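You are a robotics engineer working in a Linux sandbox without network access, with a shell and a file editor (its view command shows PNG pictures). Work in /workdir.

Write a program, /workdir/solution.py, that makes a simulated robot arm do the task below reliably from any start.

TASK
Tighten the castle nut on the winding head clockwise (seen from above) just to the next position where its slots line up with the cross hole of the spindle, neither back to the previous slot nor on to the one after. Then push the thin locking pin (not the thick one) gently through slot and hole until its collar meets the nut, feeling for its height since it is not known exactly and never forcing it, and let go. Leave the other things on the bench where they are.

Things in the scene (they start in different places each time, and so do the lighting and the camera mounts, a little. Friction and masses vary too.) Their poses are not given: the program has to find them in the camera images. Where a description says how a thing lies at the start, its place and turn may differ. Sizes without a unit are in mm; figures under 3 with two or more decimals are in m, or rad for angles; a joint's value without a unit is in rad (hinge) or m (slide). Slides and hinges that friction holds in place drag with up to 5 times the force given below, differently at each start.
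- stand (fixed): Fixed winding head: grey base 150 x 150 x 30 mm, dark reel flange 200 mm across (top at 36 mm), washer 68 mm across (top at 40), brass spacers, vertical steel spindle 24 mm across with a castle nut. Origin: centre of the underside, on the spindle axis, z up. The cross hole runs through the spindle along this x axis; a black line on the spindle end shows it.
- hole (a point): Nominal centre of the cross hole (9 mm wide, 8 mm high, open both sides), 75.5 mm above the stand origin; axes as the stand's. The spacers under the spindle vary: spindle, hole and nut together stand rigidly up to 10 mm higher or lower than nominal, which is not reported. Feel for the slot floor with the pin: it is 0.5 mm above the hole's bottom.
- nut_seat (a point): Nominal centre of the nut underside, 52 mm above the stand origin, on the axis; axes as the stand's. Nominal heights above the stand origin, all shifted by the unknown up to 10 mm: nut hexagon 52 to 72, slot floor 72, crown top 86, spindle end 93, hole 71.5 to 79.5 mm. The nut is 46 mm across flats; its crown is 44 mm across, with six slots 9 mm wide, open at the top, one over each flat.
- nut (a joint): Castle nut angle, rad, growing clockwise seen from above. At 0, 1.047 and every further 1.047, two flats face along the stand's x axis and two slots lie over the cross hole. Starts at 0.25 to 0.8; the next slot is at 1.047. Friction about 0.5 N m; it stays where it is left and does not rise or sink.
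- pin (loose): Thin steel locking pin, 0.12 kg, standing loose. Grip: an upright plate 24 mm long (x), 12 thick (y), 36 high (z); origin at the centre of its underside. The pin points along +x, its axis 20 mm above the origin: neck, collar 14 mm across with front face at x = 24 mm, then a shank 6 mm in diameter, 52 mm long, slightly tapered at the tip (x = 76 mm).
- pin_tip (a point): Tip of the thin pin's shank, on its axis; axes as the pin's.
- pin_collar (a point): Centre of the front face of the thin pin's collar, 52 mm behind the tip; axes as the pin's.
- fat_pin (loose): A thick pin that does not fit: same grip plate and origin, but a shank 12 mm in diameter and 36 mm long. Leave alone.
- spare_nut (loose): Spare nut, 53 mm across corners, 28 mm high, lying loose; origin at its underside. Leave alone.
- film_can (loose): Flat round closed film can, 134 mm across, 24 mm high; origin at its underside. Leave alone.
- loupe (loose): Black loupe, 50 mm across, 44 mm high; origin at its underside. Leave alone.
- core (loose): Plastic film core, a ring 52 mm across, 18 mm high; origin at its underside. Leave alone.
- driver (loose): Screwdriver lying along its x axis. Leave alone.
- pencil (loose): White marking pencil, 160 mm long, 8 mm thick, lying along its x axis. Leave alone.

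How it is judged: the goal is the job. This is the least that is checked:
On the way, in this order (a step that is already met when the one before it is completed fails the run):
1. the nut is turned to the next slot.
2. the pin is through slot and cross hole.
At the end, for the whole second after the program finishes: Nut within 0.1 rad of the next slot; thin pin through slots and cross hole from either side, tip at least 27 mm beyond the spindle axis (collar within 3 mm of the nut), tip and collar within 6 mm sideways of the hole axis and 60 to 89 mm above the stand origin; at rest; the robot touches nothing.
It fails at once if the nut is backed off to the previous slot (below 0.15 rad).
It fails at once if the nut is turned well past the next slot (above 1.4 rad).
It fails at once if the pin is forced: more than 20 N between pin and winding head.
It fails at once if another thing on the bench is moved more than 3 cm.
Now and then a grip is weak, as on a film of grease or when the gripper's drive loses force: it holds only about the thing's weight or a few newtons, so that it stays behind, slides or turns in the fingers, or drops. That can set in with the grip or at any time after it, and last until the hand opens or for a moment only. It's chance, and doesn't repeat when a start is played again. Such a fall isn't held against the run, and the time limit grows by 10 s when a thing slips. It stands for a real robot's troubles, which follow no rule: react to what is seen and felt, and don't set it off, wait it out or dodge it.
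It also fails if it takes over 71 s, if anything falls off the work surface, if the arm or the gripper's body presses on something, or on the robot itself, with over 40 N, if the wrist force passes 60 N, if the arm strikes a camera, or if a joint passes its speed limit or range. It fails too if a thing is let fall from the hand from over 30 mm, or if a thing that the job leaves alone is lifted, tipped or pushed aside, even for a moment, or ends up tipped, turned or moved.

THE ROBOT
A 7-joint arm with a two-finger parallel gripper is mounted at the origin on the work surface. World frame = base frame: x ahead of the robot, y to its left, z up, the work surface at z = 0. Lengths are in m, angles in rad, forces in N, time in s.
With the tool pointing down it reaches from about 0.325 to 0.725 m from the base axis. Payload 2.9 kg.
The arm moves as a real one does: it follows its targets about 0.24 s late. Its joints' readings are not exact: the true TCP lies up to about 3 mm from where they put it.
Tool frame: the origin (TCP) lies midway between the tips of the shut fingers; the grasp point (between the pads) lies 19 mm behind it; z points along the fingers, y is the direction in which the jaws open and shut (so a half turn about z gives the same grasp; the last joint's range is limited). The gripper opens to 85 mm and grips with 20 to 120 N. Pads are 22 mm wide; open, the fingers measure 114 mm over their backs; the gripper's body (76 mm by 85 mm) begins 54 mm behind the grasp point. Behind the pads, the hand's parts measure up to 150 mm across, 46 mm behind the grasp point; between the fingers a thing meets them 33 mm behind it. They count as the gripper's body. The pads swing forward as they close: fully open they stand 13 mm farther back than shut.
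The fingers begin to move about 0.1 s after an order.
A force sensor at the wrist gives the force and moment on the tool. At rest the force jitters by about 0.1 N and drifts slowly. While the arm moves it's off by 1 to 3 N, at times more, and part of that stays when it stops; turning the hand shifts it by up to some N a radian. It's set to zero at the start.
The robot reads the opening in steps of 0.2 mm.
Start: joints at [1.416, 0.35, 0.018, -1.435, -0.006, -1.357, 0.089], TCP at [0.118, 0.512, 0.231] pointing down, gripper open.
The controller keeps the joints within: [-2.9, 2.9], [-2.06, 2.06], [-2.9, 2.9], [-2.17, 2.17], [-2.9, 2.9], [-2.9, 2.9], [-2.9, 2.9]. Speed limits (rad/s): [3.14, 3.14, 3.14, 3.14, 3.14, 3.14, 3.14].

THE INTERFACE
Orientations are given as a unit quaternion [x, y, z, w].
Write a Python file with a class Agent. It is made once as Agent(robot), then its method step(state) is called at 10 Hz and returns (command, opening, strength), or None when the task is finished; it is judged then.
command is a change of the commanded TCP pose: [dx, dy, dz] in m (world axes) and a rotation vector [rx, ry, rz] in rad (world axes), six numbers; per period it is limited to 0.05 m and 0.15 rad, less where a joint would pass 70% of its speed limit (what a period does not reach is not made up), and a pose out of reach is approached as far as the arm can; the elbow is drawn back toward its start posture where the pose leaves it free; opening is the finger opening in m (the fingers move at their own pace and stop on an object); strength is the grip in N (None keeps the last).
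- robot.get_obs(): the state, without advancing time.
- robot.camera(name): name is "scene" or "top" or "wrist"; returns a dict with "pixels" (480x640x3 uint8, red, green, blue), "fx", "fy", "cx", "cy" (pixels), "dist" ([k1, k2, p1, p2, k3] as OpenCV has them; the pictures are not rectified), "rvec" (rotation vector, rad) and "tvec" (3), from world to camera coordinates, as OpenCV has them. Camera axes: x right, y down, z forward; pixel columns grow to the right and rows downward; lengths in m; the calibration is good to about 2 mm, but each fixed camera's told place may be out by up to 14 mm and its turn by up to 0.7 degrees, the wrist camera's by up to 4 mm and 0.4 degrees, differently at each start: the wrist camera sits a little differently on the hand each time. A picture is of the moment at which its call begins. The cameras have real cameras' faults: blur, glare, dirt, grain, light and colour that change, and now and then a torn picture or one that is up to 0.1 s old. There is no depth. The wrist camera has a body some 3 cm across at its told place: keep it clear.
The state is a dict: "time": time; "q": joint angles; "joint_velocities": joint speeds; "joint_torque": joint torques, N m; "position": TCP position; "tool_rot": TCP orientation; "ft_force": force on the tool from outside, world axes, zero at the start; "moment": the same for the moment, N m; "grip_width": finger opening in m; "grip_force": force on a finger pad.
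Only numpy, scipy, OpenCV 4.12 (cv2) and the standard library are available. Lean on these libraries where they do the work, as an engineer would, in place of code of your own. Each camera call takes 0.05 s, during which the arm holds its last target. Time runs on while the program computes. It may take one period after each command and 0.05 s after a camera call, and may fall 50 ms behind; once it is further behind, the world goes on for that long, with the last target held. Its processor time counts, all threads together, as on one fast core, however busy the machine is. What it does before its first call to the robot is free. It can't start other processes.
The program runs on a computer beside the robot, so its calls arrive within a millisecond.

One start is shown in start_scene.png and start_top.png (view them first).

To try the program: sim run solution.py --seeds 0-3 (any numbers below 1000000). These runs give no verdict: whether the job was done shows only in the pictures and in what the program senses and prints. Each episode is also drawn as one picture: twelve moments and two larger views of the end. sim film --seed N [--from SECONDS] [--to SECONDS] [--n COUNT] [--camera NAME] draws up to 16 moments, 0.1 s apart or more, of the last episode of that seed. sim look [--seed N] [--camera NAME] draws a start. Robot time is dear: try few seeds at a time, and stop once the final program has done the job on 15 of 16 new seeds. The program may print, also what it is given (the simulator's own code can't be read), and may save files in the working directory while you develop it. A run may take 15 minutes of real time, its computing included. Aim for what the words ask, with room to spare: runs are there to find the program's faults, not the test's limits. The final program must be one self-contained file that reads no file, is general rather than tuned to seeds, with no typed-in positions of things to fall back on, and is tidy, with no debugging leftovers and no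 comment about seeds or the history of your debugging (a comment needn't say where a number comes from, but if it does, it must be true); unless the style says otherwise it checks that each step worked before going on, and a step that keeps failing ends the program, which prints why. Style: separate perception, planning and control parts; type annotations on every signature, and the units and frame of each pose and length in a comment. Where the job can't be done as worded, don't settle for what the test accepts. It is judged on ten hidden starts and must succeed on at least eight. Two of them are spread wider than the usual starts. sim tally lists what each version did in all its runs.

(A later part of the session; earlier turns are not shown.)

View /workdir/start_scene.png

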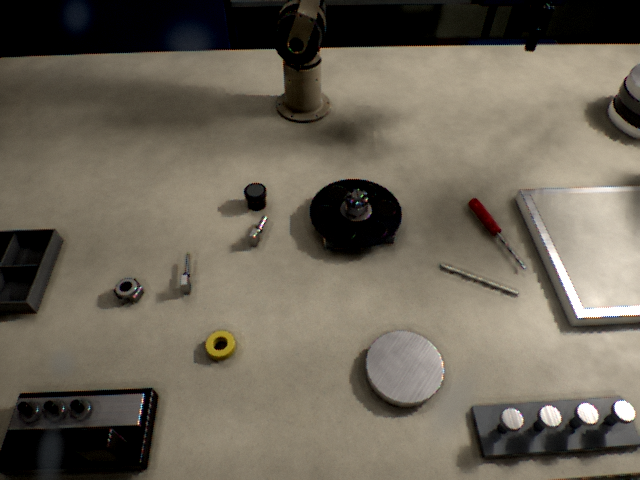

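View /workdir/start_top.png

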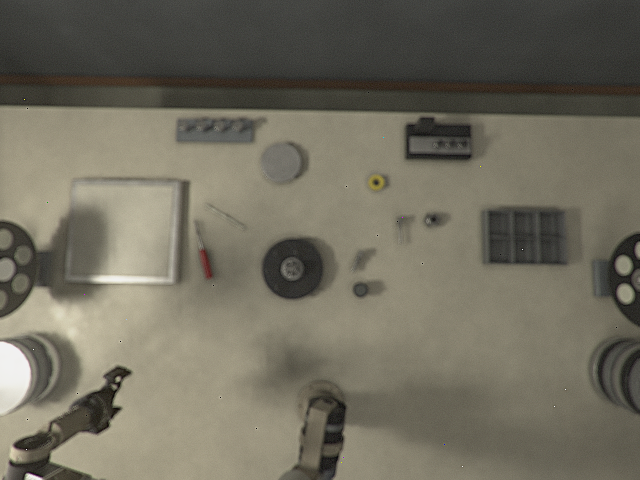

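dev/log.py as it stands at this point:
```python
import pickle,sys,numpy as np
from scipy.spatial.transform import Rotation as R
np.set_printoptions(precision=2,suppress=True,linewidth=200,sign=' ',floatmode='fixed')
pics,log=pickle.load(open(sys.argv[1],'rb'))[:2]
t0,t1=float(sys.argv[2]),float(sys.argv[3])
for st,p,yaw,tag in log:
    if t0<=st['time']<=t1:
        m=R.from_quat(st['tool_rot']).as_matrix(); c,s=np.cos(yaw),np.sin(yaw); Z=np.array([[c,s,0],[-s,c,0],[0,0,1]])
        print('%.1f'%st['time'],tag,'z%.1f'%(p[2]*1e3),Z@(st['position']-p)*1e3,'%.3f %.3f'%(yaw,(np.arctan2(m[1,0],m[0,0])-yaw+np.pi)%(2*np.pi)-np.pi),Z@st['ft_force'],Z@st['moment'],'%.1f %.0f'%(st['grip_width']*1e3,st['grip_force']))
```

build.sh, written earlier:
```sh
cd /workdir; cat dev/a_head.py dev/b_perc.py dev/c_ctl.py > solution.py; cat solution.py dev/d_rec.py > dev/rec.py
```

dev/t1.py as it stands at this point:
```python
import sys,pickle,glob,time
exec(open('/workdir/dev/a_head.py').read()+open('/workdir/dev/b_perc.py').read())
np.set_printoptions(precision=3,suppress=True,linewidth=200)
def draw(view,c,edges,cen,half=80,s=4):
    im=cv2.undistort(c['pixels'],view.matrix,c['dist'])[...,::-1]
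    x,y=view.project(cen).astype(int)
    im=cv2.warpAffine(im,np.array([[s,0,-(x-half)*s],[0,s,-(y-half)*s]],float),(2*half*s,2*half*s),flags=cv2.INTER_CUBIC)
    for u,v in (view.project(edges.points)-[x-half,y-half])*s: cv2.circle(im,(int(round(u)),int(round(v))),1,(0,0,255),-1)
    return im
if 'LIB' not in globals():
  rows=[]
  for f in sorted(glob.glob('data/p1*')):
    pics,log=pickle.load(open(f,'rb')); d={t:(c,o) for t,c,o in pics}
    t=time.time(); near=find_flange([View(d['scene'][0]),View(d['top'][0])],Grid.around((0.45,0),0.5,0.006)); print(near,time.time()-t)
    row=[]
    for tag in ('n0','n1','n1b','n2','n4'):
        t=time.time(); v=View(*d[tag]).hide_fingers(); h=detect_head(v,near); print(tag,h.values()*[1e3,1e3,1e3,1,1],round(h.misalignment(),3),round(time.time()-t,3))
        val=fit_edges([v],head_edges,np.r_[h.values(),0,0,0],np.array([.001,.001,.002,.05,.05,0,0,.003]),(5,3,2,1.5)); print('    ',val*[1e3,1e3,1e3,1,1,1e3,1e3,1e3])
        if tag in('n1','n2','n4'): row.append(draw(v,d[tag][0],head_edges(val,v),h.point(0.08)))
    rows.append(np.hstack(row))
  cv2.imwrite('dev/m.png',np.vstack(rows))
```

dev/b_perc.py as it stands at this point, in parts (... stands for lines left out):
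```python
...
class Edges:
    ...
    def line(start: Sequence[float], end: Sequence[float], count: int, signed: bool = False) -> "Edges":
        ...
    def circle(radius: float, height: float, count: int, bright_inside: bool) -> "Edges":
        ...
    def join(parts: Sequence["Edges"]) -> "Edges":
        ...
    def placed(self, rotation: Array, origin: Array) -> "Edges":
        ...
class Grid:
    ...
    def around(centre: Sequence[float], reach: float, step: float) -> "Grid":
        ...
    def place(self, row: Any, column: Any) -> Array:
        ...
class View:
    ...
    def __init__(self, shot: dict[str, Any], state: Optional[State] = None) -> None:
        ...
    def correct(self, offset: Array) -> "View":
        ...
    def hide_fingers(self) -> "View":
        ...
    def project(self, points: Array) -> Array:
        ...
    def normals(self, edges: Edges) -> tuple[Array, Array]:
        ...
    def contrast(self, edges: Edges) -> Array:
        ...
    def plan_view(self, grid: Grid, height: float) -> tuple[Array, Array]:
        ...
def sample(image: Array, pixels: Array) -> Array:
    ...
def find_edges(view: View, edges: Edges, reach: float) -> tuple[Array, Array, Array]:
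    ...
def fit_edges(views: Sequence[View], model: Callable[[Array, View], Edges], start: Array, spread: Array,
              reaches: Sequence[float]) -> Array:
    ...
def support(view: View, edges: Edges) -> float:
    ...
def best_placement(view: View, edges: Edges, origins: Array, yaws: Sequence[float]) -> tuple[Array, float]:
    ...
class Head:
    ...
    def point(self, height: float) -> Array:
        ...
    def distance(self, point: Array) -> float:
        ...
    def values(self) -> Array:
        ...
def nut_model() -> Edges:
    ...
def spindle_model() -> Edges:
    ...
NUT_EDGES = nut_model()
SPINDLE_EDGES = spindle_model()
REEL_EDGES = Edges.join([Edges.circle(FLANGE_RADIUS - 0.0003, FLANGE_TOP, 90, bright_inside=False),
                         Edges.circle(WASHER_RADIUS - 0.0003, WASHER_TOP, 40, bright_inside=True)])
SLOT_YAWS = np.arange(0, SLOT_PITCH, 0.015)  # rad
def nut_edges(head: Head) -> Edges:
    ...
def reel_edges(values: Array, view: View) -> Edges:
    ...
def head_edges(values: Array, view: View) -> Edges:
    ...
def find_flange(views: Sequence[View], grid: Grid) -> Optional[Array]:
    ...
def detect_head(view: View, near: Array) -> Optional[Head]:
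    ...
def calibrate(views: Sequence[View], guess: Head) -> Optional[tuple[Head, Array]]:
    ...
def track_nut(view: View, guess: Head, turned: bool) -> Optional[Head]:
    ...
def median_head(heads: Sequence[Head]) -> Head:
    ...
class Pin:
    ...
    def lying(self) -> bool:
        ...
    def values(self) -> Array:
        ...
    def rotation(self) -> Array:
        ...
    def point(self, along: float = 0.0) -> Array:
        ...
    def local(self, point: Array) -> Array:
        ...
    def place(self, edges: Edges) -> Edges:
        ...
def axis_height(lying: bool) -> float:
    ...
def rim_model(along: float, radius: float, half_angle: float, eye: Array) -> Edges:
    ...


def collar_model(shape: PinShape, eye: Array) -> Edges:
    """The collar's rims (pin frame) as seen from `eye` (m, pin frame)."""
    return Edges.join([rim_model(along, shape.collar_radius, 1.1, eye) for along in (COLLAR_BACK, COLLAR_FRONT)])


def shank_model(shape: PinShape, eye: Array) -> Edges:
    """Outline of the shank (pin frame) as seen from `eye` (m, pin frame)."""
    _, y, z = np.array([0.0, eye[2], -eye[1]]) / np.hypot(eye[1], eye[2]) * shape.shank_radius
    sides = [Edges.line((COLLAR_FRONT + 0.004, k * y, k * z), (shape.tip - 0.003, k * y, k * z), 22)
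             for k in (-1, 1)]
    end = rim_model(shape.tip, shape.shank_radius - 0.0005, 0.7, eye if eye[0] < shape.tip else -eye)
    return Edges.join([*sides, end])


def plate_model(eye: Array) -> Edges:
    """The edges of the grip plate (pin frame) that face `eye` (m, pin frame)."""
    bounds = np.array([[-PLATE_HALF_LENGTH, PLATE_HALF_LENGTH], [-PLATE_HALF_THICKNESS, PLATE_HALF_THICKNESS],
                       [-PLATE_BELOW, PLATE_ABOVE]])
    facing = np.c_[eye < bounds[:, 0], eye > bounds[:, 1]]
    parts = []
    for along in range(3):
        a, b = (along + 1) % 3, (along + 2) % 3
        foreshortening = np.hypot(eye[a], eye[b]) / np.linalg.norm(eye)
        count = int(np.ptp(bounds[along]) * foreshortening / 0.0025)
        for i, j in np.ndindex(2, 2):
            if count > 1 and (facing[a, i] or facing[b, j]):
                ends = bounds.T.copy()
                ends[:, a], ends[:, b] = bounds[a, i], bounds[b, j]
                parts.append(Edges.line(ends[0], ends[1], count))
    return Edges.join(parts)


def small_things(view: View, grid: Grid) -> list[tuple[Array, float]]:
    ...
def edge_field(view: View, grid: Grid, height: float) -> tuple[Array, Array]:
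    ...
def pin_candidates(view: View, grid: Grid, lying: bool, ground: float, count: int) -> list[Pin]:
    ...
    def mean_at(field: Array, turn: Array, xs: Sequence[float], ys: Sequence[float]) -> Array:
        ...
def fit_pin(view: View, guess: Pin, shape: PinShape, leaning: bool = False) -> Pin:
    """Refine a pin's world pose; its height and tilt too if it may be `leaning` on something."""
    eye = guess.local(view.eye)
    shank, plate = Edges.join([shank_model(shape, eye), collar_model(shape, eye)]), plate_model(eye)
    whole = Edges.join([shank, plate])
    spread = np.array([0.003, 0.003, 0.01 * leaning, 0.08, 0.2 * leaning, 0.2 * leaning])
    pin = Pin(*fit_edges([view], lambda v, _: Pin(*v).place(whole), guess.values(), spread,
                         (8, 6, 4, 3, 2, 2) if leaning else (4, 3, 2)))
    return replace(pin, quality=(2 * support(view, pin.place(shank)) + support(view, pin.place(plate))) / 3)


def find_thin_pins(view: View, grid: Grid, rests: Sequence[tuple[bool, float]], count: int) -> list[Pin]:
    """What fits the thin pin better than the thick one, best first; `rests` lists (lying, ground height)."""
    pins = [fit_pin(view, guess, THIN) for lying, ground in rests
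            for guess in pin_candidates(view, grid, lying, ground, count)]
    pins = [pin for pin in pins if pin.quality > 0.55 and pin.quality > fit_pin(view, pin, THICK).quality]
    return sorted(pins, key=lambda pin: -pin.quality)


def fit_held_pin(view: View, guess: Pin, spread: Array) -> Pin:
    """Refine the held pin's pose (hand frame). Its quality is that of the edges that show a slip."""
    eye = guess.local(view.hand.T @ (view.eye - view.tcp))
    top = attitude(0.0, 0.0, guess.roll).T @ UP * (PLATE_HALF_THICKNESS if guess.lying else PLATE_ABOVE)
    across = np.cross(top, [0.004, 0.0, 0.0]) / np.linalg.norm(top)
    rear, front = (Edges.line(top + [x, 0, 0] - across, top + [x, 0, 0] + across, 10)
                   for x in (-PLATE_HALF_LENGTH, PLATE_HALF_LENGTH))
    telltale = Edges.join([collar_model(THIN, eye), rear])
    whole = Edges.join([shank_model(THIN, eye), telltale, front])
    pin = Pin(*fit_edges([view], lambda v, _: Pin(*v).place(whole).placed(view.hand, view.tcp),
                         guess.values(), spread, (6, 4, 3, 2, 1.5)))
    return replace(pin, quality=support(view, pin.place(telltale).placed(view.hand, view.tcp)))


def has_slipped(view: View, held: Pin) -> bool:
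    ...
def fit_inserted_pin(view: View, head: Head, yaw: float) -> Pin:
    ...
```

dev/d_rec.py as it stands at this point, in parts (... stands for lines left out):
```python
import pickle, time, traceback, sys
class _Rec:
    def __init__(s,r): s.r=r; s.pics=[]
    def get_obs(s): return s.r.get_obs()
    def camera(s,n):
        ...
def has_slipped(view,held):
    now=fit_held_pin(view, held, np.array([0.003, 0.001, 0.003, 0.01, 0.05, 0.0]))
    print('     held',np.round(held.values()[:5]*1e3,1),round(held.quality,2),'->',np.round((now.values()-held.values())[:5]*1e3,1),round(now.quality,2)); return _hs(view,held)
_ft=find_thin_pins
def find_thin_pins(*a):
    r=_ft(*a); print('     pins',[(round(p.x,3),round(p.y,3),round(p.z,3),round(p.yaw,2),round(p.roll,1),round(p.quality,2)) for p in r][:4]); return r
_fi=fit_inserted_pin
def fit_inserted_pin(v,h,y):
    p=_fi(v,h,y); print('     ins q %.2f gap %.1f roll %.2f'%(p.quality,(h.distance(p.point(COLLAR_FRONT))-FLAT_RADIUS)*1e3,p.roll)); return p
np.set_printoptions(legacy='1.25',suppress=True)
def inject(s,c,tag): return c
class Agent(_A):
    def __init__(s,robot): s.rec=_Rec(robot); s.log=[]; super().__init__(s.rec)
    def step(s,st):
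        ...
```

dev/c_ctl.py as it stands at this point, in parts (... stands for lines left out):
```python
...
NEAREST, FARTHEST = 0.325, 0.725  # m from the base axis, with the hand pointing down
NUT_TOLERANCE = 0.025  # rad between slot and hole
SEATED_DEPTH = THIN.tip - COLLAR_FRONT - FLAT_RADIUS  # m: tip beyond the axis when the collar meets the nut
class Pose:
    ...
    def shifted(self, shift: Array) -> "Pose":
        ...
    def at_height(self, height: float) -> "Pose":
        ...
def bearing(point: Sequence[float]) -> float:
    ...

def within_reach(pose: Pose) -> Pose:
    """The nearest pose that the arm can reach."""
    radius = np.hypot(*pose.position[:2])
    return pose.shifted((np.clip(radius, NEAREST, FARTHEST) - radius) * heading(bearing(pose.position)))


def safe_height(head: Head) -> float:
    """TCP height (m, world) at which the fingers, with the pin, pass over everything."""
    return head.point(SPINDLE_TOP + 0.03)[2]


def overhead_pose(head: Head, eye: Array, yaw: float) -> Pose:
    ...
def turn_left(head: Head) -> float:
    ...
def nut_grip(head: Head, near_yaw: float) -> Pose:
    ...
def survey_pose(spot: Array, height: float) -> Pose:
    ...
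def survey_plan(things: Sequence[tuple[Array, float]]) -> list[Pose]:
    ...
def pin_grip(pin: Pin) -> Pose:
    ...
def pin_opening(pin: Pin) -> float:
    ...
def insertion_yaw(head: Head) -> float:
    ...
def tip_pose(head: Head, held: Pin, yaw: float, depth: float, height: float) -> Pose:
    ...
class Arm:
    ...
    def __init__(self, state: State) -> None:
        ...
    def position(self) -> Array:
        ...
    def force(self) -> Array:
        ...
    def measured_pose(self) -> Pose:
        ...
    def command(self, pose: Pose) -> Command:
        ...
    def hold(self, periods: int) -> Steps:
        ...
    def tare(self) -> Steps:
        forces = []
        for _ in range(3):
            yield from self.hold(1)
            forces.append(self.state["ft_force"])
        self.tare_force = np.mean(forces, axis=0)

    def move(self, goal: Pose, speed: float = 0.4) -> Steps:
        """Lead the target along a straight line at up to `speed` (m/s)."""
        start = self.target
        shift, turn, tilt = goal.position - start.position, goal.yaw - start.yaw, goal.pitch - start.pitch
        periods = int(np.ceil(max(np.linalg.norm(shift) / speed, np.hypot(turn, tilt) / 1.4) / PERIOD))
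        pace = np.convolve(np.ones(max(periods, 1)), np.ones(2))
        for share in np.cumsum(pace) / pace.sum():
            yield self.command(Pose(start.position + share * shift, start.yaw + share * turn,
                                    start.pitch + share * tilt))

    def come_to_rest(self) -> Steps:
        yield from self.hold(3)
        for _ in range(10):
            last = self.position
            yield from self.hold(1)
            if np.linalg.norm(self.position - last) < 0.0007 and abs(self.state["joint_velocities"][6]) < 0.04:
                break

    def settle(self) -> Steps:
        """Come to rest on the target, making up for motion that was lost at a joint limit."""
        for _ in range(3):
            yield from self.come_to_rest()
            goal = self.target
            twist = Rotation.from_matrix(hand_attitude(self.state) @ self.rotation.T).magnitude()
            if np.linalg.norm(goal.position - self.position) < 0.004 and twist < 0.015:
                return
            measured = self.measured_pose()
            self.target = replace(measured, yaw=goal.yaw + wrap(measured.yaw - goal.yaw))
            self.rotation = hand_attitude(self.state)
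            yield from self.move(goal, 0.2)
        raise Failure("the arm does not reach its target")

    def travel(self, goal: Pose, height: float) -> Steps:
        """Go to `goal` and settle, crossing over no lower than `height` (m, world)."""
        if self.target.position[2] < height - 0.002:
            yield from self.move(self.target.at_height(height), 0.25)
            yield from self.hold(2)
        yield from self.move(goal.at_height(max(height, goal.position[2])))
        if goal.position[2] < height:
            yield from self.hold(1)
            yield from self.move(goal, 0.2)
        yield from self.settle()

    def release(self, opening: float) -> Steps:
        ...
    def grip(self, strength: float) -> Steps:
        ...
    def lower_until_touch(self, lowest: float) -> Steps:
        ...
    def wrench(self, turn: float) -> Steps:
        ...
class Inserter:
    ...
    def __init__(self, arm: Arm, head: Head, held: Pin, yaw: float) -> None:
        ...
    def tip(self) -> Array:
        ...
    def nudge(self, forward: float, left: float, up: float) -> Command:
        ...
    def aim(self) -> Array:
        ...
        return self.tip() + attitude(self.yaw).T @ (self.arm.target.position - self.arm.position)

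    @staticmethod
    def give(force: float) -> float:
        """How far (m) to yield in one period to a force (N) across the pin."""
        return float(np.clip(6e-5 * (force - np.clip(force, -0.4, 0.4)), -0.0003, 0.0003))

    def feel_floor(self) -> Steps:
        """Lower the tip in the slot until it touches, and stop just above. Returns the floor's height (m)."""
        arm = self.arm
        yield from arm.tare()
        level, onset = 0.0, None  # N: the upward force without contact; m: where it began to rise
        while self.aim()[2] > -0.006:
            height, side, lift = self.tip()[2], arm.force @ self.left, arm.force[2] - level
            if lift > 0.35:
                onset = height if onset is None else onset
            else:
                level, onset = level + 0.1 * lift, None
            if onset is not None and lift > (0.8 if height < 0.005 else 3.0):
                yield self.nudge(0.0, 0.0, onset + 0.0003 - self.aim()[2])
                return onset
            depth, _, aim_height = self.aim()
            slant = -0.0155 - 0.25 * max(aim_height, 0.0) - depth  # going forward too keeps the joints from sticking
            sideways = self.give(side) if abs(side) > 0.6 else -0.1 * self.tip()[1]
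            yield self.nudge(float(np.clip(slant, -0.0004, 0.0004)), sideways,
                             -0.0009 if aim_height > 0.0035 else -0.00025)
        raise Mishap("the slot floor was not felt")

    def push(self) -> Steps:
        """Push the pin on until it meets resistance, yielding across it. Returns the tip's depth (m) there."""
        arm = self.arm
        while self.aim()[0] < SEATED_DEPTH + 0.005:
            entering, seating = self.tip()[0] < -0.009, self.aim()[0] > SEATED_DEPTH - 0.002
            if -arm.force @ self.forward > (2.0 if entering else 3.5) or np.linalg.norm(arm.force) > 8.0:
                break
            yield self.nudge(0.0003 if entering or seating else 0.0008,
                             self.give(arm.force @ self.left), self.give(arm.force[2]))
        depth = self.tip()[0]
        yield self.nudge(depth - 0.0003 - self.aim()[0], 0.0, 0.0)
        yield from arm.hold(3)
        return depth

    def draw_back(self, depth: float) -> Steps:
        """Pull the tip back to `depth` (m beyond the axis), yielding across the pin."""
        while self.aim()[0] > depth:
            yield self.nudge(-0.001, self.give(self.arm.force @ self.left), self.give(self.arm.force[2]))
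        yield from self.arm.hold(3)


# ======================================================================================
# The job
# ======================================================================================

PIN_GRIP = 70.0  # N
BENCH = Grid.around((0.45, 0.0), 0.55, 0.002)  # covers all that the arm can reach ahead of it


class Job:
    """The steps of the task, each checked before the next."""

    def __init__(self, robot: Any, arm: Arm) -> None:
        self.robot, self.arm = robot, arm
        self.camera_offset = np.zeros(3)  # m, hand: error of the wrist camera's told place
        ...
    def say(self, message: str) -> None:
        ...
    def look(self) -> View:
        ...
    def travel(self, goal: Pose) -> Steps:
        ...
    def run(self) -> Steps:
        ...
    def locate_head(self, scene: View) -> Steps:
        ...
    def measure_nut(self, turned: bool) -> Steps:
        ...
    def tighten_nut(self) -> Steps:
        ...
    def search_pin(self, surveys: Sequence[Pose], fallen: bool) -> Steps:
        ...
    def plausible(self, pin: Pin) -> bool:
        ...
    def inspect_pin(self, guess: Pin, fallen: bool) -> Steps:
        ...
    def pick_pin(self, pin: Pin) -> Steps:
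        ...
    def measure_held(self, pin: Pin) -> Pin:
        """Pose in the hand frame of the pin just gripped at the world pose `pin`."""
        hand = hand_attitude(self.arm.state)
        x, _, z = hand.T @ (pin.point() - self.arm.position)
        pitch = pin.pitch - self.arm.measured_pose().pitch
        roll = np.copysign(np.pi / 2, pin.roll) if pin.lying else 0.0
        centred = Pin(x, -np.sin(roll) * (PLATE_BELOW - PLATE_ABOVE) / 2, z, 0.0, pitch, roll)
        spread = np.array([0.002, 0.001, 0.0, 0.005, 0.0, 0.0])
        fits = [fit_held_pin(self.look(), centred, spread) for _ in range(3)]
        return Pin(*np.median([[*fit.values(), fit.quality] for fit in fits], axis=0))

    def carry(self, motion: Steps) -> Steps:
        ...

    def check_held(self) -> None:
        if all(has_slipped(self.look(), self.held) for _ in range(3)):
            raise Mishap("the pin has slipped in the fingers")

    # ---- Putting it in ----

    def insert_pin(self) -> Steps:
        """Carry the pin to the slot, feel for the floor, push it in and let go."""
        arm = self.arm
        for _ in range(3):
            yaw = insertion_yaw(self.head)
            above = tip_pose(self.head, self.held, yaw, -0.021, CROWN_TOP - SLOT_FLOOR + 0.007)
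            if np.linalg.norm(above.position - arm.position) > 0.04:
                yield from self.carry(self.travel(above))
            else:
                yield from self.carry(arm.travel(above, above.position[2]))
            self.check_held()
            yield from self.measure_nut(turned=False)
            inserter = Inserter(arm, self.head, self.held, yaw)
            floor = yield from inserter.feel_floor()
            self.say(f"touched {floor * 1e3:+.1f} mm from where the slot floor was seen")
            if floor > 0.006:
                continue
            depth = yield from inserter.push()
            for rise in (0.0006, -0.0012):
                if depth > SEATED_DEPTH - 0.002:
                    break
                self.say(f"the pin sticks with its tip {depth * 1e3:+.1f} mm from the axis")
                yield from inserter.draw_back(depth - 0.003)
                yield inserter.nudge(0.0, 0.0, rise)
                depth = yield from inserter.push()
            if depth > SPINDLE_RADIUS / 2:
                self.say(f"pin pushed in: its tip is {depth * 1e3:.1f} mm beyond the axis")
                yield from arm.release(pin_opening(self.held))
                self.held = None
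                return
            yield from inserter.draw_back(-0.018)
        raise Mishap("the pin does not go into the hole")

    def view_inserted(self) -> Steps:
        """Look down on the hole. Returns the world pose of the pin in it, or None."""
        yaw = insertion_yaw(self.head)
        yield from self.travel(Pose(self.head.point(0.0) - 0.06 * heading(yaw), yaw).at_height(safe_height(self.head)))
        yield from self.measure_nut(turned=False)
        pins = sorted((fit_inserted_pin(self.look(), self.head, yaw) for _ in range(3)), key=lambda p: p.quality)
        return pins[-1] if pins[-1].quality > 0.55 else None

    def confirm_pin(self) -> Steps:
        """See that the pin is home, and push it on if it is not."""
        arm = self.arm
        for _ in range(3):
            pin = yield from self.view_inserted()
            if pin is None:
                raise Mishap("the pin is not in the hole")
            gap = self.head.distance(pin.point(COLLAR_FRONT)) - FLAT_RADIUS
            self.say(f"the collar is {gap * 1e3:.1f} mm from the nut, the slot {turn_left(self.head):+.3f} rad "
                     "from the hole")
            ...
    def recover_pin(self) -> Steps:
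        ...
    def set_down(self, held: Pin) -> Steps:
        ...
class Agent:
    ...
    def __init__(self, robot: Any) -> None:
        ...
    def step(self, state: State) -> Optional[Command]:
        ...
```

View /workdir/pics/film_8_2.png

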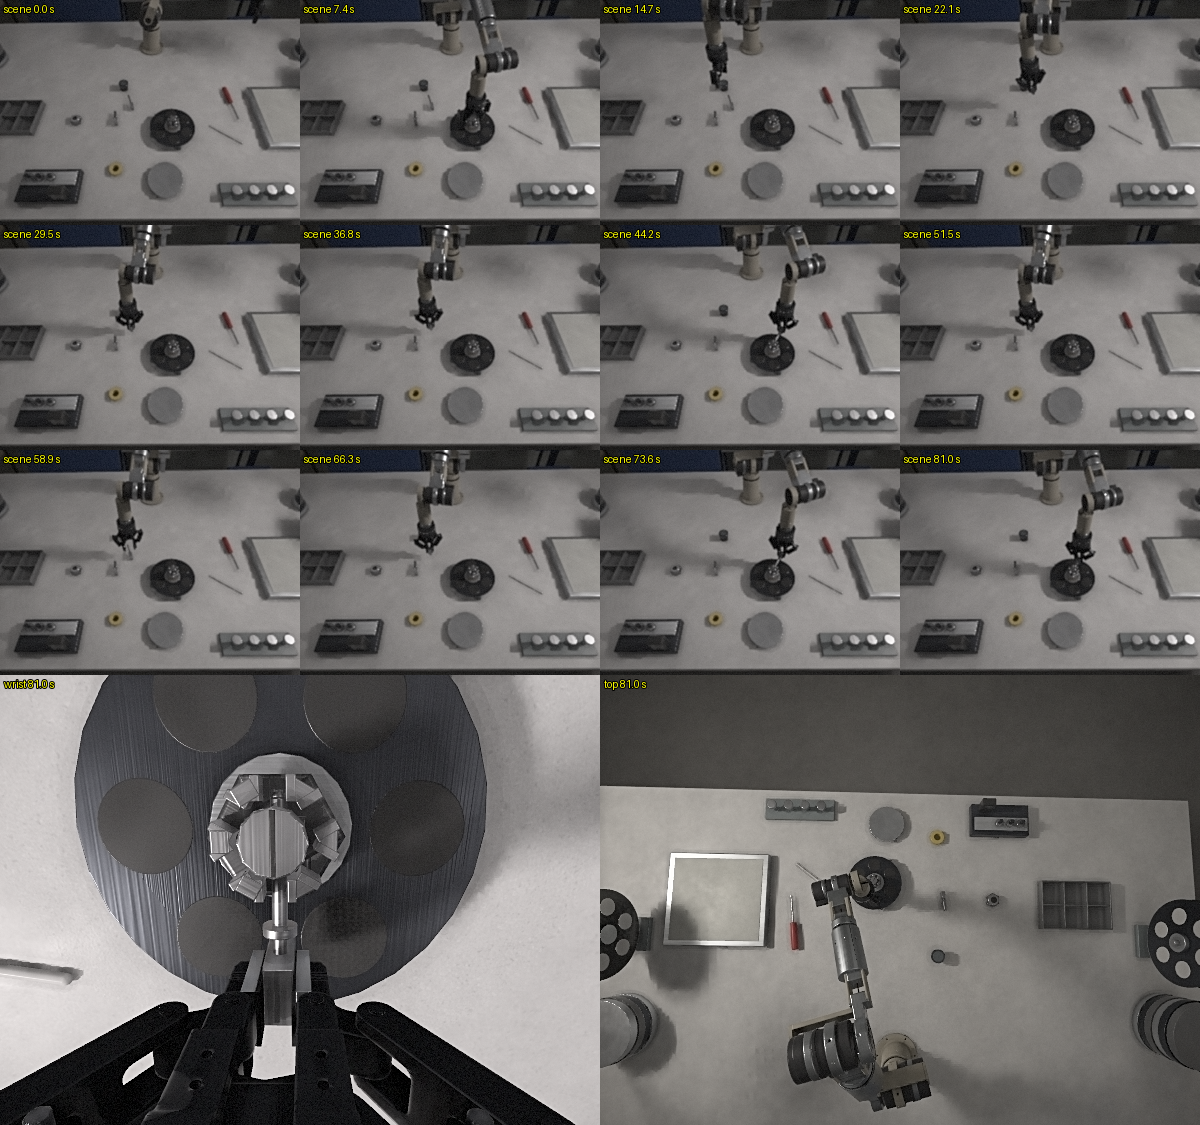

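```bash
cd /workdir; cat > dev/ed.py <<'E'
def sub(path,start,end,new):
    s=open(path).read(); i=s.index(start); j=s.index(end,i) if end else len(s); open(path,'w').write(s[:i]+new+s[j:])
def rep(path,old,new):
    s=open(path).read(); assert s.count(old)==1,(old,s.count(old)); open(path,'w').write(s.replace(old,new))
A,B,C,D='dev/a_head.py','dev/b_perc.py','dev/c_ctl.py','dev/d_rec.py'
E
python3 - <<'E'
exec(open('dev/ed.py').read())
sub(B,"def shank_model(","def plate_model(",'''def tip_model(shape: PinShape, eye: Array) -> Edges:
    """Outline of the tip (pin frame) as seen from `eye` (m, pin frame)."""
    return rim_model(shape.tip, shape.shank_radius - 0.0005, 0.7, eye if eye[0] < shape.tip else -eye)


def side_models(shape: PinShape, eye: Array) -> list[Edges]:
    """The two long outlines of the shank (pin frame) as seen from `eye` (m, pin frame)."""
    y, z = np.array([eye[2], -eye[1]]) / np.hypot(eye[1], eye[2]) * shape.shank_radius
    return [Edges.line((COLLAR_FRONT + 0.004, k * y, k * z), (shape.tip - 0.003, k * y, k * z), 22) for k in (-1, 1)]


''')
rep(B,"    shank, plate = Edges.join([shank_model(shape, eye), collar_model(shape, eye)]), plate_model(eye)\n",
"    shank = Edges.join([*side_models(shape, eye), tip_model(shape, eye), collar_model(shape, eye)])\n    plate = plate_model(eye)\n")
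sub(B,"def fit_held_pin(","def fit_inserted_pin(",'''def centre_held_pin(view: View, guess: Pin) -> Pin:
    """Shift the held pin (hand frame) sideways to where both outlines of its shank show, glints aside."""
    sides = side_models(THIN, guess.local(view.hand.T @ (view.eye - view.tcp)))

    def outlined(pin: Pin) -> float:
        left, right = (view.contrast(replace(pin.place(side).placed(view.hand, view.tcp), signed=~side.signed))
                       for side in sides)
        return -float(left.mean() * right.mean())

    return max((replace(guess, y=guess.y + shift) for shift in np.arange(-0.001, 0.00101, 0.0001)), key=outlined)


def fit_held_pin(view: View, guess: Pin, free: bool) -> Pin:
    """Refine the held pin's place along the hand frame's x; if `free`, its height and pitch as well."""
    eye = guess.local(view.hand.T @ (view.eye - view.tcp))
    top = attitude(0.0, 0.0, guess.roll).T @ UP * (PLATE_HALF_THICKNESS if guess.lying else PLATE_ABOVE)
    across = np.cross(top, [0.004, 0.0, 0.0]) / np.linalg.norm(top)
    rear, front = (Edges.line(top + [x, 0, 0] - across, top + [x, 0, 0] + across, 10)
                   for x in (-PLATE_HALF_LENGTH, PLATE_HALF_LENGTH))
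    telltale = Edges.join([collar_model(THIN, eye), rear])
    whole = Edges.join([telltale, front, tip_model(THIN, eye)])
    spread = np.array([0.002, 0.0, 0.003 * free, 0.0, 0.05 * free, 0.0])
    pin = Pin(*fit_edges([view], lambda v, _: Pin(*v).place(whole).placed(view.hand, view.tcp),
                         guess.values(), spread, (6, 4, 3, 2)))
    return replace(pin, quality=support(view, pin.place(telltale).placed(view.hand, view.tcp)))


def has_slipped(view: View, held: Pin) -> bool:
    """Whether the pin has moved in the hand frame by more than the insertion can make up for by feel."""
    now = fit_held_pin(view, held, free=True)
    return bool(now.quality < 0.6 * held.quality or abs(now.x - held.x) > 0.003
                or abs(now.z - held.z) > 0.004 or abs(now.pitch - held.pitch) > 0.09)


''')
rep(D,"fit_held_pin(view, held, np.array([0.003, 0.001, 0.003, 0.01, 0.05, 0.0]))","fit_held_pin(view, held, True)")
rep(C,'''        spread = np.array([0.002, 0.001, 0.0, 0.005, 0.0, 0.0])
        fits = [fit_held_pin(self.look(), centred, spread) for _ in range(3)]
''','''        views = [self.look() for _ in range(3)]
        fits = [fit_held_pin(view, centre_held_pin(view, centred), free=False) for view in views]
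''')
sub(C,"    def move(self, goal","    def travel(self, goal: Pose, height",'''    def move(self, goal: Pose, speed: float = 0.4) -> Steps:
        """Lead the target along a straight line at up to `speed` (m/s)."""
        for pose in straight_path(self.target, goal, speed):
            yield self.command(pose)

    def settle(self) -> Steps:
        """Come to rest on the target. A stuck joint catches up by itself; lost motion is ordered again."""
        for _ in range(3):
            yield from self.hold(3)
            for _ in range(22):
                last = self.position
                yield from self.hold(1)
                still = np.linalg.norm(self.position - last) < 0.0008 and abs(self.state["joint_velocities"][6]) < 0.05
                twist = Rotation.from_matrix(hand_attitude(self.state) @ self.rotation.T).magnitude()
                if still and twist < 0.012 and np.linalg.norm(self.target.position - self.position) < 0.003:
                    return
            goal, measured = self.target, self.measured_pose()
            self.target = replace(measured, yaw=goal.yaw + wrap(measured.yaw - goal.yaw))
            self.rotation = hand_attitude(self.state)
            yield from self.move(goal, 0.2)
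        raise Failure("the arm does not reach its target")

''')
rep(C,"def safe_height(",'''def straight_path(start: Pose, goal: Pose, speed: float) -> list[Pose]:
    """One pose per period along a straight line, at up to `speed` (m/s), starting and stopping softly."""
    def between(share: float) -> Pose:
        return Pose(start.position + share * (goal.position - start.position),
                    start.yaw + share * (goal.yaw - start.yaw), start.pitch + share * (goal.pitch - start.pitch))

    shares = np.linspace(0.0, 1.0, 41)
    wrist = np.abs([pose.yaw - bearing(pose.position) for pose in map(between, shares)])
    # Near the last joint's limit the elbow has to swing, much faster than the hand turns.
    swinging = np.diff(wrist).clip(0.0) * (wrist[1:] > 2.65) / 0.45
    plain = max(np.linalg.norm(goal.position - start.position) / speed,
                np.hypot(goal.yaw - start.yaw, goal.pitch - start.pitch) / 1.4, PERIOD)
    times = np.r_[0.0, np.cumsum(np.maximum(plain * np.diff(shares), swinging))]
    pace = np.convolve(np.ones(int(np.ceil(times[-1] / PERIOD - 1e-6))), np.ones(2))
    return [between(share) for share in np.interp(np.cumsum(pace) / pace.sum() * times[-1], times, shares)]


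def safe_height(''')
sub(C,"    def feel_floor(","    def draw_back(",'''    def feel_floor(self) -> Steps:
        """Lower the tip in the slot until it touches, and ease off. Returns the height (m) of the touch, or None."""
        arm = self.arm
        yield from arm.tare()
        lowest = min(self.tip()[2] - 0.002, -0.005)
        level, touching = 0.0, []  # N: the upward force without contact; m: heights since it rose
        patience = 12  # periods to wait above the crown for the tip to come into line
        while self.aim()[2] > lowest:
            _, aside, height = self.tip()
            side, lift = arm.force @ self.left, arm.force[2] - level
            if lift > 0.3:
                touching.append(height)
            else:
                level, touching = level + 0.08 * lift, []
            near_floor = height < 0.004
            if lift > (0.8 if near_floor else 2.5):
                yield self.nudge(0.0, 0.0, touching[-3:][0] + 0.0002 - self.aim()[2])
                return touching[-3:][0]
            if len(touching) >= 4 and touching[-4] < 0.002:
                # The force does not grow: the pin is tilting in a weak grip, and its tip lies on the floor.
                yield self.nudge(0.0, 0.0, height - self.aim()[2])
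                return touching[-4]
            depth, _, aim_height = self.aim()
            drop = 0.0009 if aim_height > 0.003 else 0.00025
            if abs(aside) > 0.001 and height > CROWN_TOP - SLOT_FLOOR and patience:
                drop, patience = 0.0, patience - 1
            slant = -0.0155 - 0.25 * max(aim_height, 0.0) - depth  # going forward too spares the joints a reversal
            sideways = self.give(side) if abs(side) > 0.6 else -0.08 * np.clip(aside, -0.001, 0.001)
            yield self.nudge(float(np.clip(slant, -0.0004, 0.0004)), sideways, -drop)
        return None

    def push(self, rise: float = 0.0) -> Steps:
        """Push the pin on until it meets resistance, yielding across it. Returns the tip's depth (m) there.

        Once the tip is in the hole the hand goes up by `rise` (m), which levels a tilted pin.
        """
        arm = self.arm
        while self.aim()[0] < SEATED_DEPTH + 0.005:
            entering, seating = self.tip()[0] < -0.0095, self.aim()[0] > SEATED_DEPTH - 0.0015
            if -arm.force @ self.forward > (2.0 if entering else 3.5) or np.linalg.norm(arm.force) > 8.0:
                break
            up = 0.0 if entering else min(rise, 0.0003)
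            rise -= up
            yield self.nudge(0.00035 if entering or seating else 0.0009,
                             self.give(arm.force @ self.left), self.give(arm.force[2]) + up)
        depth = self.tip()[0]
        yield self.nudge(depth - 0.001 - self.aim()[0], 0.0, 0.0)
        yield from arm.hold(2)
        return depth

''')
sub(C,"    def insert_pin(","    def view_inserted(",'''    def insert_pin(self) -> Steps:
        """Carry the pin to the slot, put it in and let go."""
        arm = self.arm
        for attempt in range(2):
            yaw = insertion_yaw(self.head)
            above = tip_pose(self.head, self.held, yaw, -0.021, CROWN_TOP - SLOT_FLOOR + 0.007)
            yield from self.carry(arm.travel(above, above.position[2]) if attempt else self.travel(above))
            self.check_held()
            yield from self.measure_nut(turned=False)
            if (yield from self.thread_pin(Inserter(arm, self.head, self.held, yaw))):
                yield from arm.release(pin_opening(self.held))
                self.held = None
                return
        raise Mishap("the pin does not go into the hole")

    def thread_pin(self, inserter: Inserter) -> Steps:
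        """Feel for the floor and push. Returns whether the pin went in; if not, its tip is left clear of the hole."""
        for _ in range(3):
            floor = yield from inserter.feel_floor()
            self.say("the slot floor was not felt" if floor is None else
                     f"touched {floor * 1e3:+.1f} mm from where the slot floor was seen")
            if floor is not None and floor > 0.008:
                return False
            depth = yield from inserter.push(0.004 if floor is None else 0.0)
            if depth > -SPINDLE_RADIUS + 0.003:
                break
            self.say("the tip meets the spindle")
            yield from inserter.draw_back(-0.016)
            if floor is None:
                return False
        else:
            return False
        for rise in (0.0008, -0.0016):
            if depth > SEATED_DEPTH - 0.003:
                break
            self.say(f"the pin sticks with its tip {depth * 1e3:+.1f} mm from the axis")
            yield from inserter.draw_back(depth - 0.003)
            yield inserter.nudge(0.0, 0.0, rise)
            depth = yield from inserter.push()
        if depth < SPINDLE_RADIUS / 2:
            yield from inserter.draw_back(-0.018)
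            return False
        self.say(f"pin pushed in: its tip is {depth * 1e3:.1f} mm beyond the axis")
        return True

''')
E
sh dev/build.sh; sim run dev/rec.py --seeds 2-3
```

```text
seed 2: ran (40.64 s, 0.24 s of it while the program computed)
  peaks (forces smoothed over 0.04 s; joint_speed as a share of its limit): {'wrist_N': 19.79, 'joint_speed': 0.55}
  printed:
      5.2 s  the nut is 0.382 rad before the next slot
     12.8 s  nut turned: the slot is +0.005 rad from the hole
         pins [(0.492, -0.092, 0.02, -2.85, 0.0, 0.7), (0.598, -0.16, 0.02, -2.95, 0.0, 0.57)]
         pins [(0.492, -0.094, 0.02, -2.84, 0.0, 0.79)]
     19.7 s  pin gripped standing
         held [-0.   0.4 10.9  0.   0.3] 0.71 -> [  1.4   0.   -0.7   0.  -37.4] 0.74
         held [-0.   0.4 10.9  0.   0.3] 0.71 -> [  1.    0.    1.3   0.  -38.4] 0.78
     30.0 s  touched -1.9 mm from where the slot floor was seen
     36.9 s  pin pushed in: its tip is 28.5 mm beyond the axis
         ins q 0.83 gap 0.4 roll -0.01
         ins q 0.84 gap 0.4 roll -0.01
         ins q 0.84 gap 0.3 roll -0.01
     39.1 s  the collar is 0.4 mm from the nut, the slot +0.008 rad from the hole
     39.1 s  done
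    /workdir/data/r_619_92.pkl [0.6197 0.092  0.0038 2.6499 0.564 ] [2.6 2.1 1.3]
seed 3: ran (40.81 s, 0.21 s of it while the program computed)
  peaks (forces smoothed over 0.04 s; joint_speed as a share of its limit): {'wrist_N': 15.54, 'joint_speed': 0.5}
  printed:
      5.0 s  the nut is 0.561 rad before the next slot
     12.8 s  nut turned: the slot is +0.003 rad from the hole
         pins [(0.667, -0.22, 0.02, 2.88, 0.0, 0.7)]
         pins [(0.665, -0.221, 0.02, 2.87, 0.0, 0.73)]
     20.5 s  pin gripped standing
         held [ 0.9 -0.1 10.3  0.  -1.2] 0.76 -> [  0.3   0.    0.    0.  -27.7] 0.68
         held [ 0.9 -0.1 10.3  0.  -1.2] 0.76 -> [  0.3   0.    0.5   0.  -25.4] 0.88
     30.2 s  touched -0.2 mm from where the slot floor was seen
     37.3 s  pin pushed in: its tip is 29.0 mm beyond the axis
         ins q 0.83 gap 0.4 roll -0.02
         ins q 0.83 gap 0.4 roll -0.02
         ins q 0.83 gap 0.4 roll -0.02
     39.3 s  the collar is 0.4 mm from the nut, the slot +0.001 rad from the hole
     39.3 s  done
    /workdir/data/r_545_99.pkl [ 0.5457  0.0993 -0.0077  0.0902  0.0917] [-0.4  0.9 -1.7]
seed 2 drawn, picture: /workdir/pics/film_10_2.png
seed 3 drawn, picture: /workdir/pics/film_10_3.png
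2 run
```

```bash
cd /workdir; python3 dev/log.py data/r_619_92.pkl 28.5 31.5; sim run dev/rec.py --seeds 5-10 | grep -v 'ins q'
```

View /workdir/pics/film_10_3.png

```text
28.5 /thread_pin/feel_floor z68.2 [ 0.49 -0.49  1.11] -0.488 0.000 [-0.36 -0.31 -1.25] [ 0.01  0.01 -0.01] 10.8 71
28.6 /thread_pin/feel_floor z68.0 [ 0.48 -0.49  1.10] -0.488 0.000 [-0.23 -0.42 -1.30] [ 0.00  0.01 -0.00] 10.8 71
28.7 /thread_pin/feel_floor z67.7 [ 0.51 -0.49  1.10] -0.488 0.000 [-0.24 -0.34 -1.18] [ 0.00  0.01 -0.01] 10.8 71
28.8 /thread_pin/feel_floor z67.5 [ 0.57 -0.50  1.10] -0.488 0.000 [-0.23 -0.42 -1.14] [ 0.01  0.01 -0.01] 10.8 71
28.9 /thread_pin/feel_floor z67.2 [ 0.63 -0.49  1.10] -0.488 0.000 [-0.42 -0.37 -1.26] [ 0.00  0.00 -0.00] 10.8 71
29.0 /thread_pin/feel_floor z67.0 [ 0.66 -0.49  1.10] -0.488 0.000 [-0.31 -0.52 -1.22] [ 0.00  0.01 -0.01] 10.8 71
29.1 /thread_pin/feel_floor z66.7 [ 0.68 -0.50  1.10] -0.488 0.000 [-0.34 -0.55 -1.28] [ 0.00  0.00 -0.01] 10.8 71
29.2 /thread_pin/feel_floor z66.5 [ 0.69 -0.49  1.10] -0.488 0.000 [-0.36 -0.66 -1.06] [ 0.00  0.01 -0.00] 10.8 71
29.3 /thread_pin/feel_floor z66.2 [ 0.70 -0.49  1.11] -0.488 0.000 [-0.34 -0.48 -1.27] [ 0.01  0.00 -0.00] 10.8 71
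29.4 /thread_pin/feel_floor z66.0 [ 0.69 -0.49  1.10] -0.488 0.000 [-0.43 -0.51 -1.10] [ 0.00  0.00 -0.00] 10.8 71
29.5 /thread_pin/feel_floor z65.7 [ 0.70 -0.49  1.10] -0.488 0.000 [-0.46 -0.34 -1.17] [ 0.00  0.00 -0.00] 10.8 71
29.6 /thread_pin/feel_floor z65.5 [ 0.69 -0.49  1.10] -0.488 0.000 [-0.42 -0.59 -1.20] [ 0.01  0.01 -0.01] 10.8 71
29.7 /thread_pin/feel_floor z65.2 [ 0.70 -0.50  1.10] -0.488 0.000 [-0.61 -0.51 -1.24] [ 0.01  0.01 -0.00] 10.8 71
29.8 /thread_pin/feel_floor z65.0 [ 0.74 -0.46  1.17] -0.488 0.000 [-0.72 -0.67 -0.85] [-0.01 -0.01 -0.01] 10.8 71
29.9 /thread_pin/feel_floor z66.3 [ 0.84 -0.40 -0.29] -0.488 0.000 [-0.84 -0.82 -0.13] [-0.01 -0.04 -0.02] 10.8 71
30.0 rt_pin/thread_pin/push z66.4 [ 0.55 -0.33 -0.50] -0.488 -0.000 [-0.94 -0.74  0.57] [-0.00 -0.06 -0.02] 10.8 71
30.1 rt_pin/thread_pin/push z66.5 [ 0.20 -0.27 -0.51] -0.488 -0.001 [-0.92 -0.63  0.08] [-0.01 -0.04 -0.02] 10.8 71
30.2 rt_pin/thread_pin/push z66.5 [-0.00 -0.19 -0.38] -0.488 -0.001 [-0.59 -0.53 -0.96] [-0.00 -0.01 -0.01] 10.8 71
30.3 rt_pin/thread_pin/push z66.5 [-0.01 -0.04 -0.11] -0.488 -0.000 [-0.53 -0.61 -1.19] [ 0.00  0.01 -0.01] 10.8 71
30.4 rt_pin/thread_pin/push z66.5 [ 0.11  0.10 -0.01] -0.488 -0.000 [-0.32 -0.45 -1.47] [ 0.02 -0.01 -0.01] 10.8 71
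30.5 rt_pin/thread_pin/push z66.5 [-0.20 -0.20  0.01] -0.488 0.000 [-0.65 -0.45 -1.60] [ 0.00  0.01 -0.01] 10.8 71
30.6 rt_pin/thread_pin/push z66.5 [-0.29 -0.31  0.10] -0.488 0.000 [-0.56 -0.65 -1.34] [ 0.01  0.00 -0.01] 10.8 71
30.7 rt_pin/thread_pin/push z66.5 [-0.36 -0.37  0.17] -0.488 0.000 [-0.52 -0.52 -1.41] [ 0.01  0.01 -0.01] 10.8 71
30.8 rt_pin/thread_pin/push z66.5 [-0.40 -0.41  0.21] -0.488 0.000 [-0.54 -0.54 -1.43] [ 0.01  0.00 -0.01] 10.8 71
30.9 rt_pin/thread_pin/push z66.5 [-0.43 -0.44  0.23] -0.488 0.000 [-0.48 -0.66 -1.32] [ 0.01  0.00 -0.01] 10.8 71
31.0 rt_pin/thread_pin/push z66.5 [-0.46 -0.44  0.25] -0.488 0.000 [-0.58 -0.57 -1.49] [ 0.01  0.00 -0.00] 10.8 71
31.1 rt_pin/thread_pin/push z66.5 [-0.49 -0.43  0.25] -0.488 0.000 [-0.51 -0.50 -1.48] [ 0.01  0.01 -0.01] 10.8 71
31.2 rt_pin/thread_pin/push z66.5 [-0.53 -0.41  0.26] -0.488 0.001 [-0.36 -0.68 -1.35] [ 0.01  0.00 -0.00] 10.8 71
31.3 rt_pin/thread_pin/push z66.5 [-0.57 -0.37  0.26] -0.488 0.001 [-0.37 -0.64 -1.39] [ 0.01  0.00 -0.01] 10.8 71
31.4 rt_pin/thread_pin/push z66.5 [-0.62 -0.33  0.26] -0.488 0.001 [-0.29 -0.42 -1.44] [ 0.01  0.00 -0.00] 10.8 71
seed 5: ran (43.01 s, 0.41 s of it while the program computed)
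  peaks (forces smoothed over 0.04 s; joint_speed as a share of its limit): {'wrist_N': 21.24, 'joint_speed': 0.56}
  printed:
      4.8 s  the nut is 0.591 rad before the next slot
     12.8 s  nut turned: the slot is +0.010 rad from the hole
         pins []
         pins []
         pins [(0.44, -0.271, 0.02, -2.72, 0.0, 0.84)]
         pins [(0.439, -0.272, 0.02, -2.72, 0.0, 0.85), (0.43, -0.276, 0.02, -2.72, 0.0, 0.6)]
     21.8 s  pin gripped standing
         held [ 0.   0.4 10.7  0.   0. ] 0.75 -> [  0.5   0.    0.5   0.  -16.6] 0.76
         held [ 0.   0.4 10.7  0.   0. ] 0.75 -> [  0.5   0.    0.4   0.  -30.2] 0.87
     32.0 s  touched -0.9 mm from where the slot floor was seen
     39.3 s  pin pushed in: its tip is 29.6 mm beyond the axis
     41.5 s  the collar is -0.1 mm from the nut, the slot -0.002 rad from the hole
     41.5 s  done
    /workdir/data/r_566_207.pkl [ 0.567   0.2075 -0.0081  2.8813  0.7849] [-3.1  2.4  1.8]
seed 6: ran (54.16 s, 0.31 s of it while the program computed)
  peaks (forces smoothed over 0.04 s; joint_speed as a share of its limit): {'wrist_N': 20.69, 'joint_speed': 0.53}
  printed:
      5.0 s  the nut is 0.443 rad before the next slot
     12.5 s  nut turned: the slot is +0.010 rad from the hole
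         pins [(0.535, 0.566, 0.02, 1.54, 0.0, 0.58)]
         pins [(0.446, 0.402, 0.02, -2.84, 0.0, 0.6)]
         pins []
         pins []
         pins []
         pins [(0.687, -0.172, 0.02, 2.64, 0.0, 0.75), (0.531, -0.13, 0.02, -2.37, 0.0, 0.56)]
         pins [(0.687, -0.173, 0.02, 2.64, 0.0, 0.8)]
     33.6 s  pin gripped standing
         held [-0.4  0.3 10.8  0.  -0.5] 0.55 -> [-0.1  0.   0.9  0.  44.3] 0.76
         held [-0.4  0.3 10.8  0.  -0.5] 0.55 -> [ 0.7  0.   2.   0.  -9.9] 0.79
     43.7 s  touched -1.5 mm from where the slot floor was seen
     50.7 s  pin pushed in: its tip is 28.6 mm beyond the axis
     52.7 s  the collar is 0.9 mm from the nut, the slot +0.005 rad from the hole
     52.7 s  done
    /workdir/data/r_631_165.pkl [0.6316 0.1654 0.0112 2.9869 0.8977] [ 0.1  1.9 -1.9]
seed 7: ran (40.34 s, 0.24 s of it while the program computed)
  peaks (forces smoothed over 0.04 s; joint_speed as a share of its limit): {'wrist_N': 21.2, 'joint_speed': 0.48}
  printed:
      4.8 s  the nut is 0.322 rad before the next slot
     12.6 s  nut turned: the slot is +0.013 rad from the hole
         pins [(0.524, -0.224, 0.02, -3.09, 0.0, 0.82)]
         pins [(0.523, -0.225, 0.02, -3.09, 0.0, 0.72)]
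     19.2 s  pin gripped standing
         held [ 0.4  0.3 10.9  0.   0.7] 0.75 -> [  0.6   0.    0.7   0.  -14.8] 0.83
         held [ 0.4  0.3 10.9  0.   0.7] 0.75 -> [  0.5   0.    1.    0.  -21.2] 0.83
     29.4 s  touched -0.4 mm from where the slot floor was seen
     36.6 s  pin pushed in: its tip is 29.1 mm beyond the axis
     38.8 s  the collar is 0.6 mm from the nut, the slot +0.006 rad from the hole
     38.8 s  done
    /workdir/data/r_563_231.pkl [ 0.5639  0.2314 -0.0036  2.8187  0.7305] [ 0.5 -0.2 -0.7]
seed 8: ran (44.03 s, 0.42 s of it while the program computed)
  peaks (forces smoothed over 0.04 s; joint_speed as a share of its limit): {'wrist_N': 18.66, 'joint_speed': 0.55}
  printed:
      5.2 s  the nut is 0.577 rad before the next slot
     13.2 s  nut turned: the slot is +0.002 rad from the hole
         pins []
         pins []
         pins [(0.494, -0.052, 0.02, -2.87, 0.0, 0.82)]
         pins [(0.495, -0.056, 0.02, -2.89, 0.0, 0.75)]
     22.6 s  pin gripped standing
         held [ 0.2  0.4 10.4  0.  -1.9] 0.7 -> [  1.3   0.    1.6   0.  -31.4] 0.73
         held [ 0.2  0.4 10.4  0.  -1.9] 0.7 -> [  1.1   0.    1.6   0.  -31.1] 0.8
     33.5 s  touched -1.4 mm from where the slot floor was seen
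     40.6 s  pin pushed in: its tip is 28.2 mm beyond the axis
     42.5 s  the collar is 0.5 mm from the nut, the slot -0.003 rad from the hole
     42.5 s  done
    /workdir/data/r_649_69.pkl [0.6495 0.0696 0.009  0.3416 0.339 ] [0.8 0.3 0.2]
seed 9: ran (41.05 s, 0.15 s of it while the program computed)
  peaks (forces smoothed over 0.04 s; joint_speed as a share of its limit): {'wrist_N': 9.51, 'joint_speed': 0.55}
  printed:
      5.0 s  the nut is 0.288 rad before the next slot
     12.2 s  nut turned: the slot is +0.013 rad from the hole
         pins [(0.527, -0.258, 0.02, 2.84, 0.0, 0.79)]
         pins [(0.526, -0.259, 0.02, 2.83, 0.0, 0.82), (0.52, -0.257, 0.02, 2.83, 0.0, 0.62)]
     19.4 s  pin gripped standing
         held [ 0.5  0.1 10.4  0.  -1.5] 0.71 -> [  1.    0.   -0.5   0.  -16.7] 0.73
         held [ 0.5  0.1 10.4  0.  -1.5] 0.71 -> [ 0.7  0.   1.7  0.  17.9] 0.77
     30.6 s  touched -1.4 mm from where the slot floor was seen
     37.6 s  pin pushed in: its tip is 28.4 mm beyond the axis
     39.5 s  the collar is 0.1 mm from the nut, the slot +0.015 rad from the hole
     39.5 s  done
    /workdir/data/r_615_130.pkl [0.6158 0.1306 0.006  0.3295 0.3442] [-0.5  3.  -0.5]
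seed 10: ran (54.11 s, 0.61 s of it while the program computed)
  peaks (forces smoothed over 0.04 s; joint_speed as a share of its limit): {'wrist_N': 18.8, 'joint_speed': 0.46}
  printed:
      5.1 s  the nut is 0.716 rad before the next slot
     13.5 s  nut turned: the slot is +0.012 rad from the hole
         pins [(0.663, 0.346, 0.02, -2.04, 0.0, 0.69), (0.669, 0.356, 0.02, -2.04, 0.0, 0.6), (0.48, 0.36, 0.02, 0.33, 0.0, 0.59)]
         pins [(0.474, 0.364, 0.02, 0.3, 0.0, 0.59), (0.469, 0.368, 0.02, 0.32, 0.0, 0.58)]
         pins [(0.474, 0.365, 0.02, 0.3, 0.0, 0.6), (0.469, 0.368, 0.02, 0.31, 0.0, 0.58)]
         pins [(0.474, 0.365, 0.02, 0.3, 0.0, 0.58), (0.468, 0.369, 0.02, 0.31, 0.0, 0.58)]
         pins [(0.665, 0.349, 0.02, -2.05, 0.0, 0.64)]
         pins [(0.466, 0.372, 0.02, 0.33, 0.0, 0.63)]
         pins [(0.473, 0.366, 0.02, 0.29, 0.0, 0.59)]
         pins []
         pins [(0.476, 0.371, 0.02, 0.34, 0.0, 0.55)]
         pins []
         pins [(0.664, -0.078, 0.02, -2.4, 0.0, 0.75)]
         pins [(0.663, -0.078, 0.02, -2.39, 0.0, 0.85)]
     34.4 s  pin gripped standing
         held [-0.2  0.  10.5  0.  -0.2] 0.71 -> [  0.8   0.    1.1   0.  -13.7] 0.71
         held [-0.2  0.  10.5  0.  -0.2] 0.71 -> [  0.6   0.    0.8   0.  -48.3] 0.72
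     43.6 s  touched -0.7 mm from where the slot floor was seen
     50.5 s  pin pushed in: its tip is 28.7 mm beyond the axis
     52.6 s  the collar is 0.7 mm from the nut, the slot +0.002 rad from the hole
     52.6 s  done
    /workdir/data/r_580_69.pkl [0.5801 0.0695 0.0011 2.722  0.6296] [ 2.2 -1.8  2.4]
seed 5 drawn, picture: /workdir/pics/film_16_5.png
seed 6 drawn, picture: /workdir/pics/film_16_6.png
seed 7 drawn, picture: /workdir/pics/film_16_7.png
seed 8 drawn, picture: /workdir/pics/film_16_8.png
seed 9 drawn, picture: /workdir/pics/film_16_9.png
seed 10 drawn, picture: /workdir/pics/film_16_10.png
6 run
```

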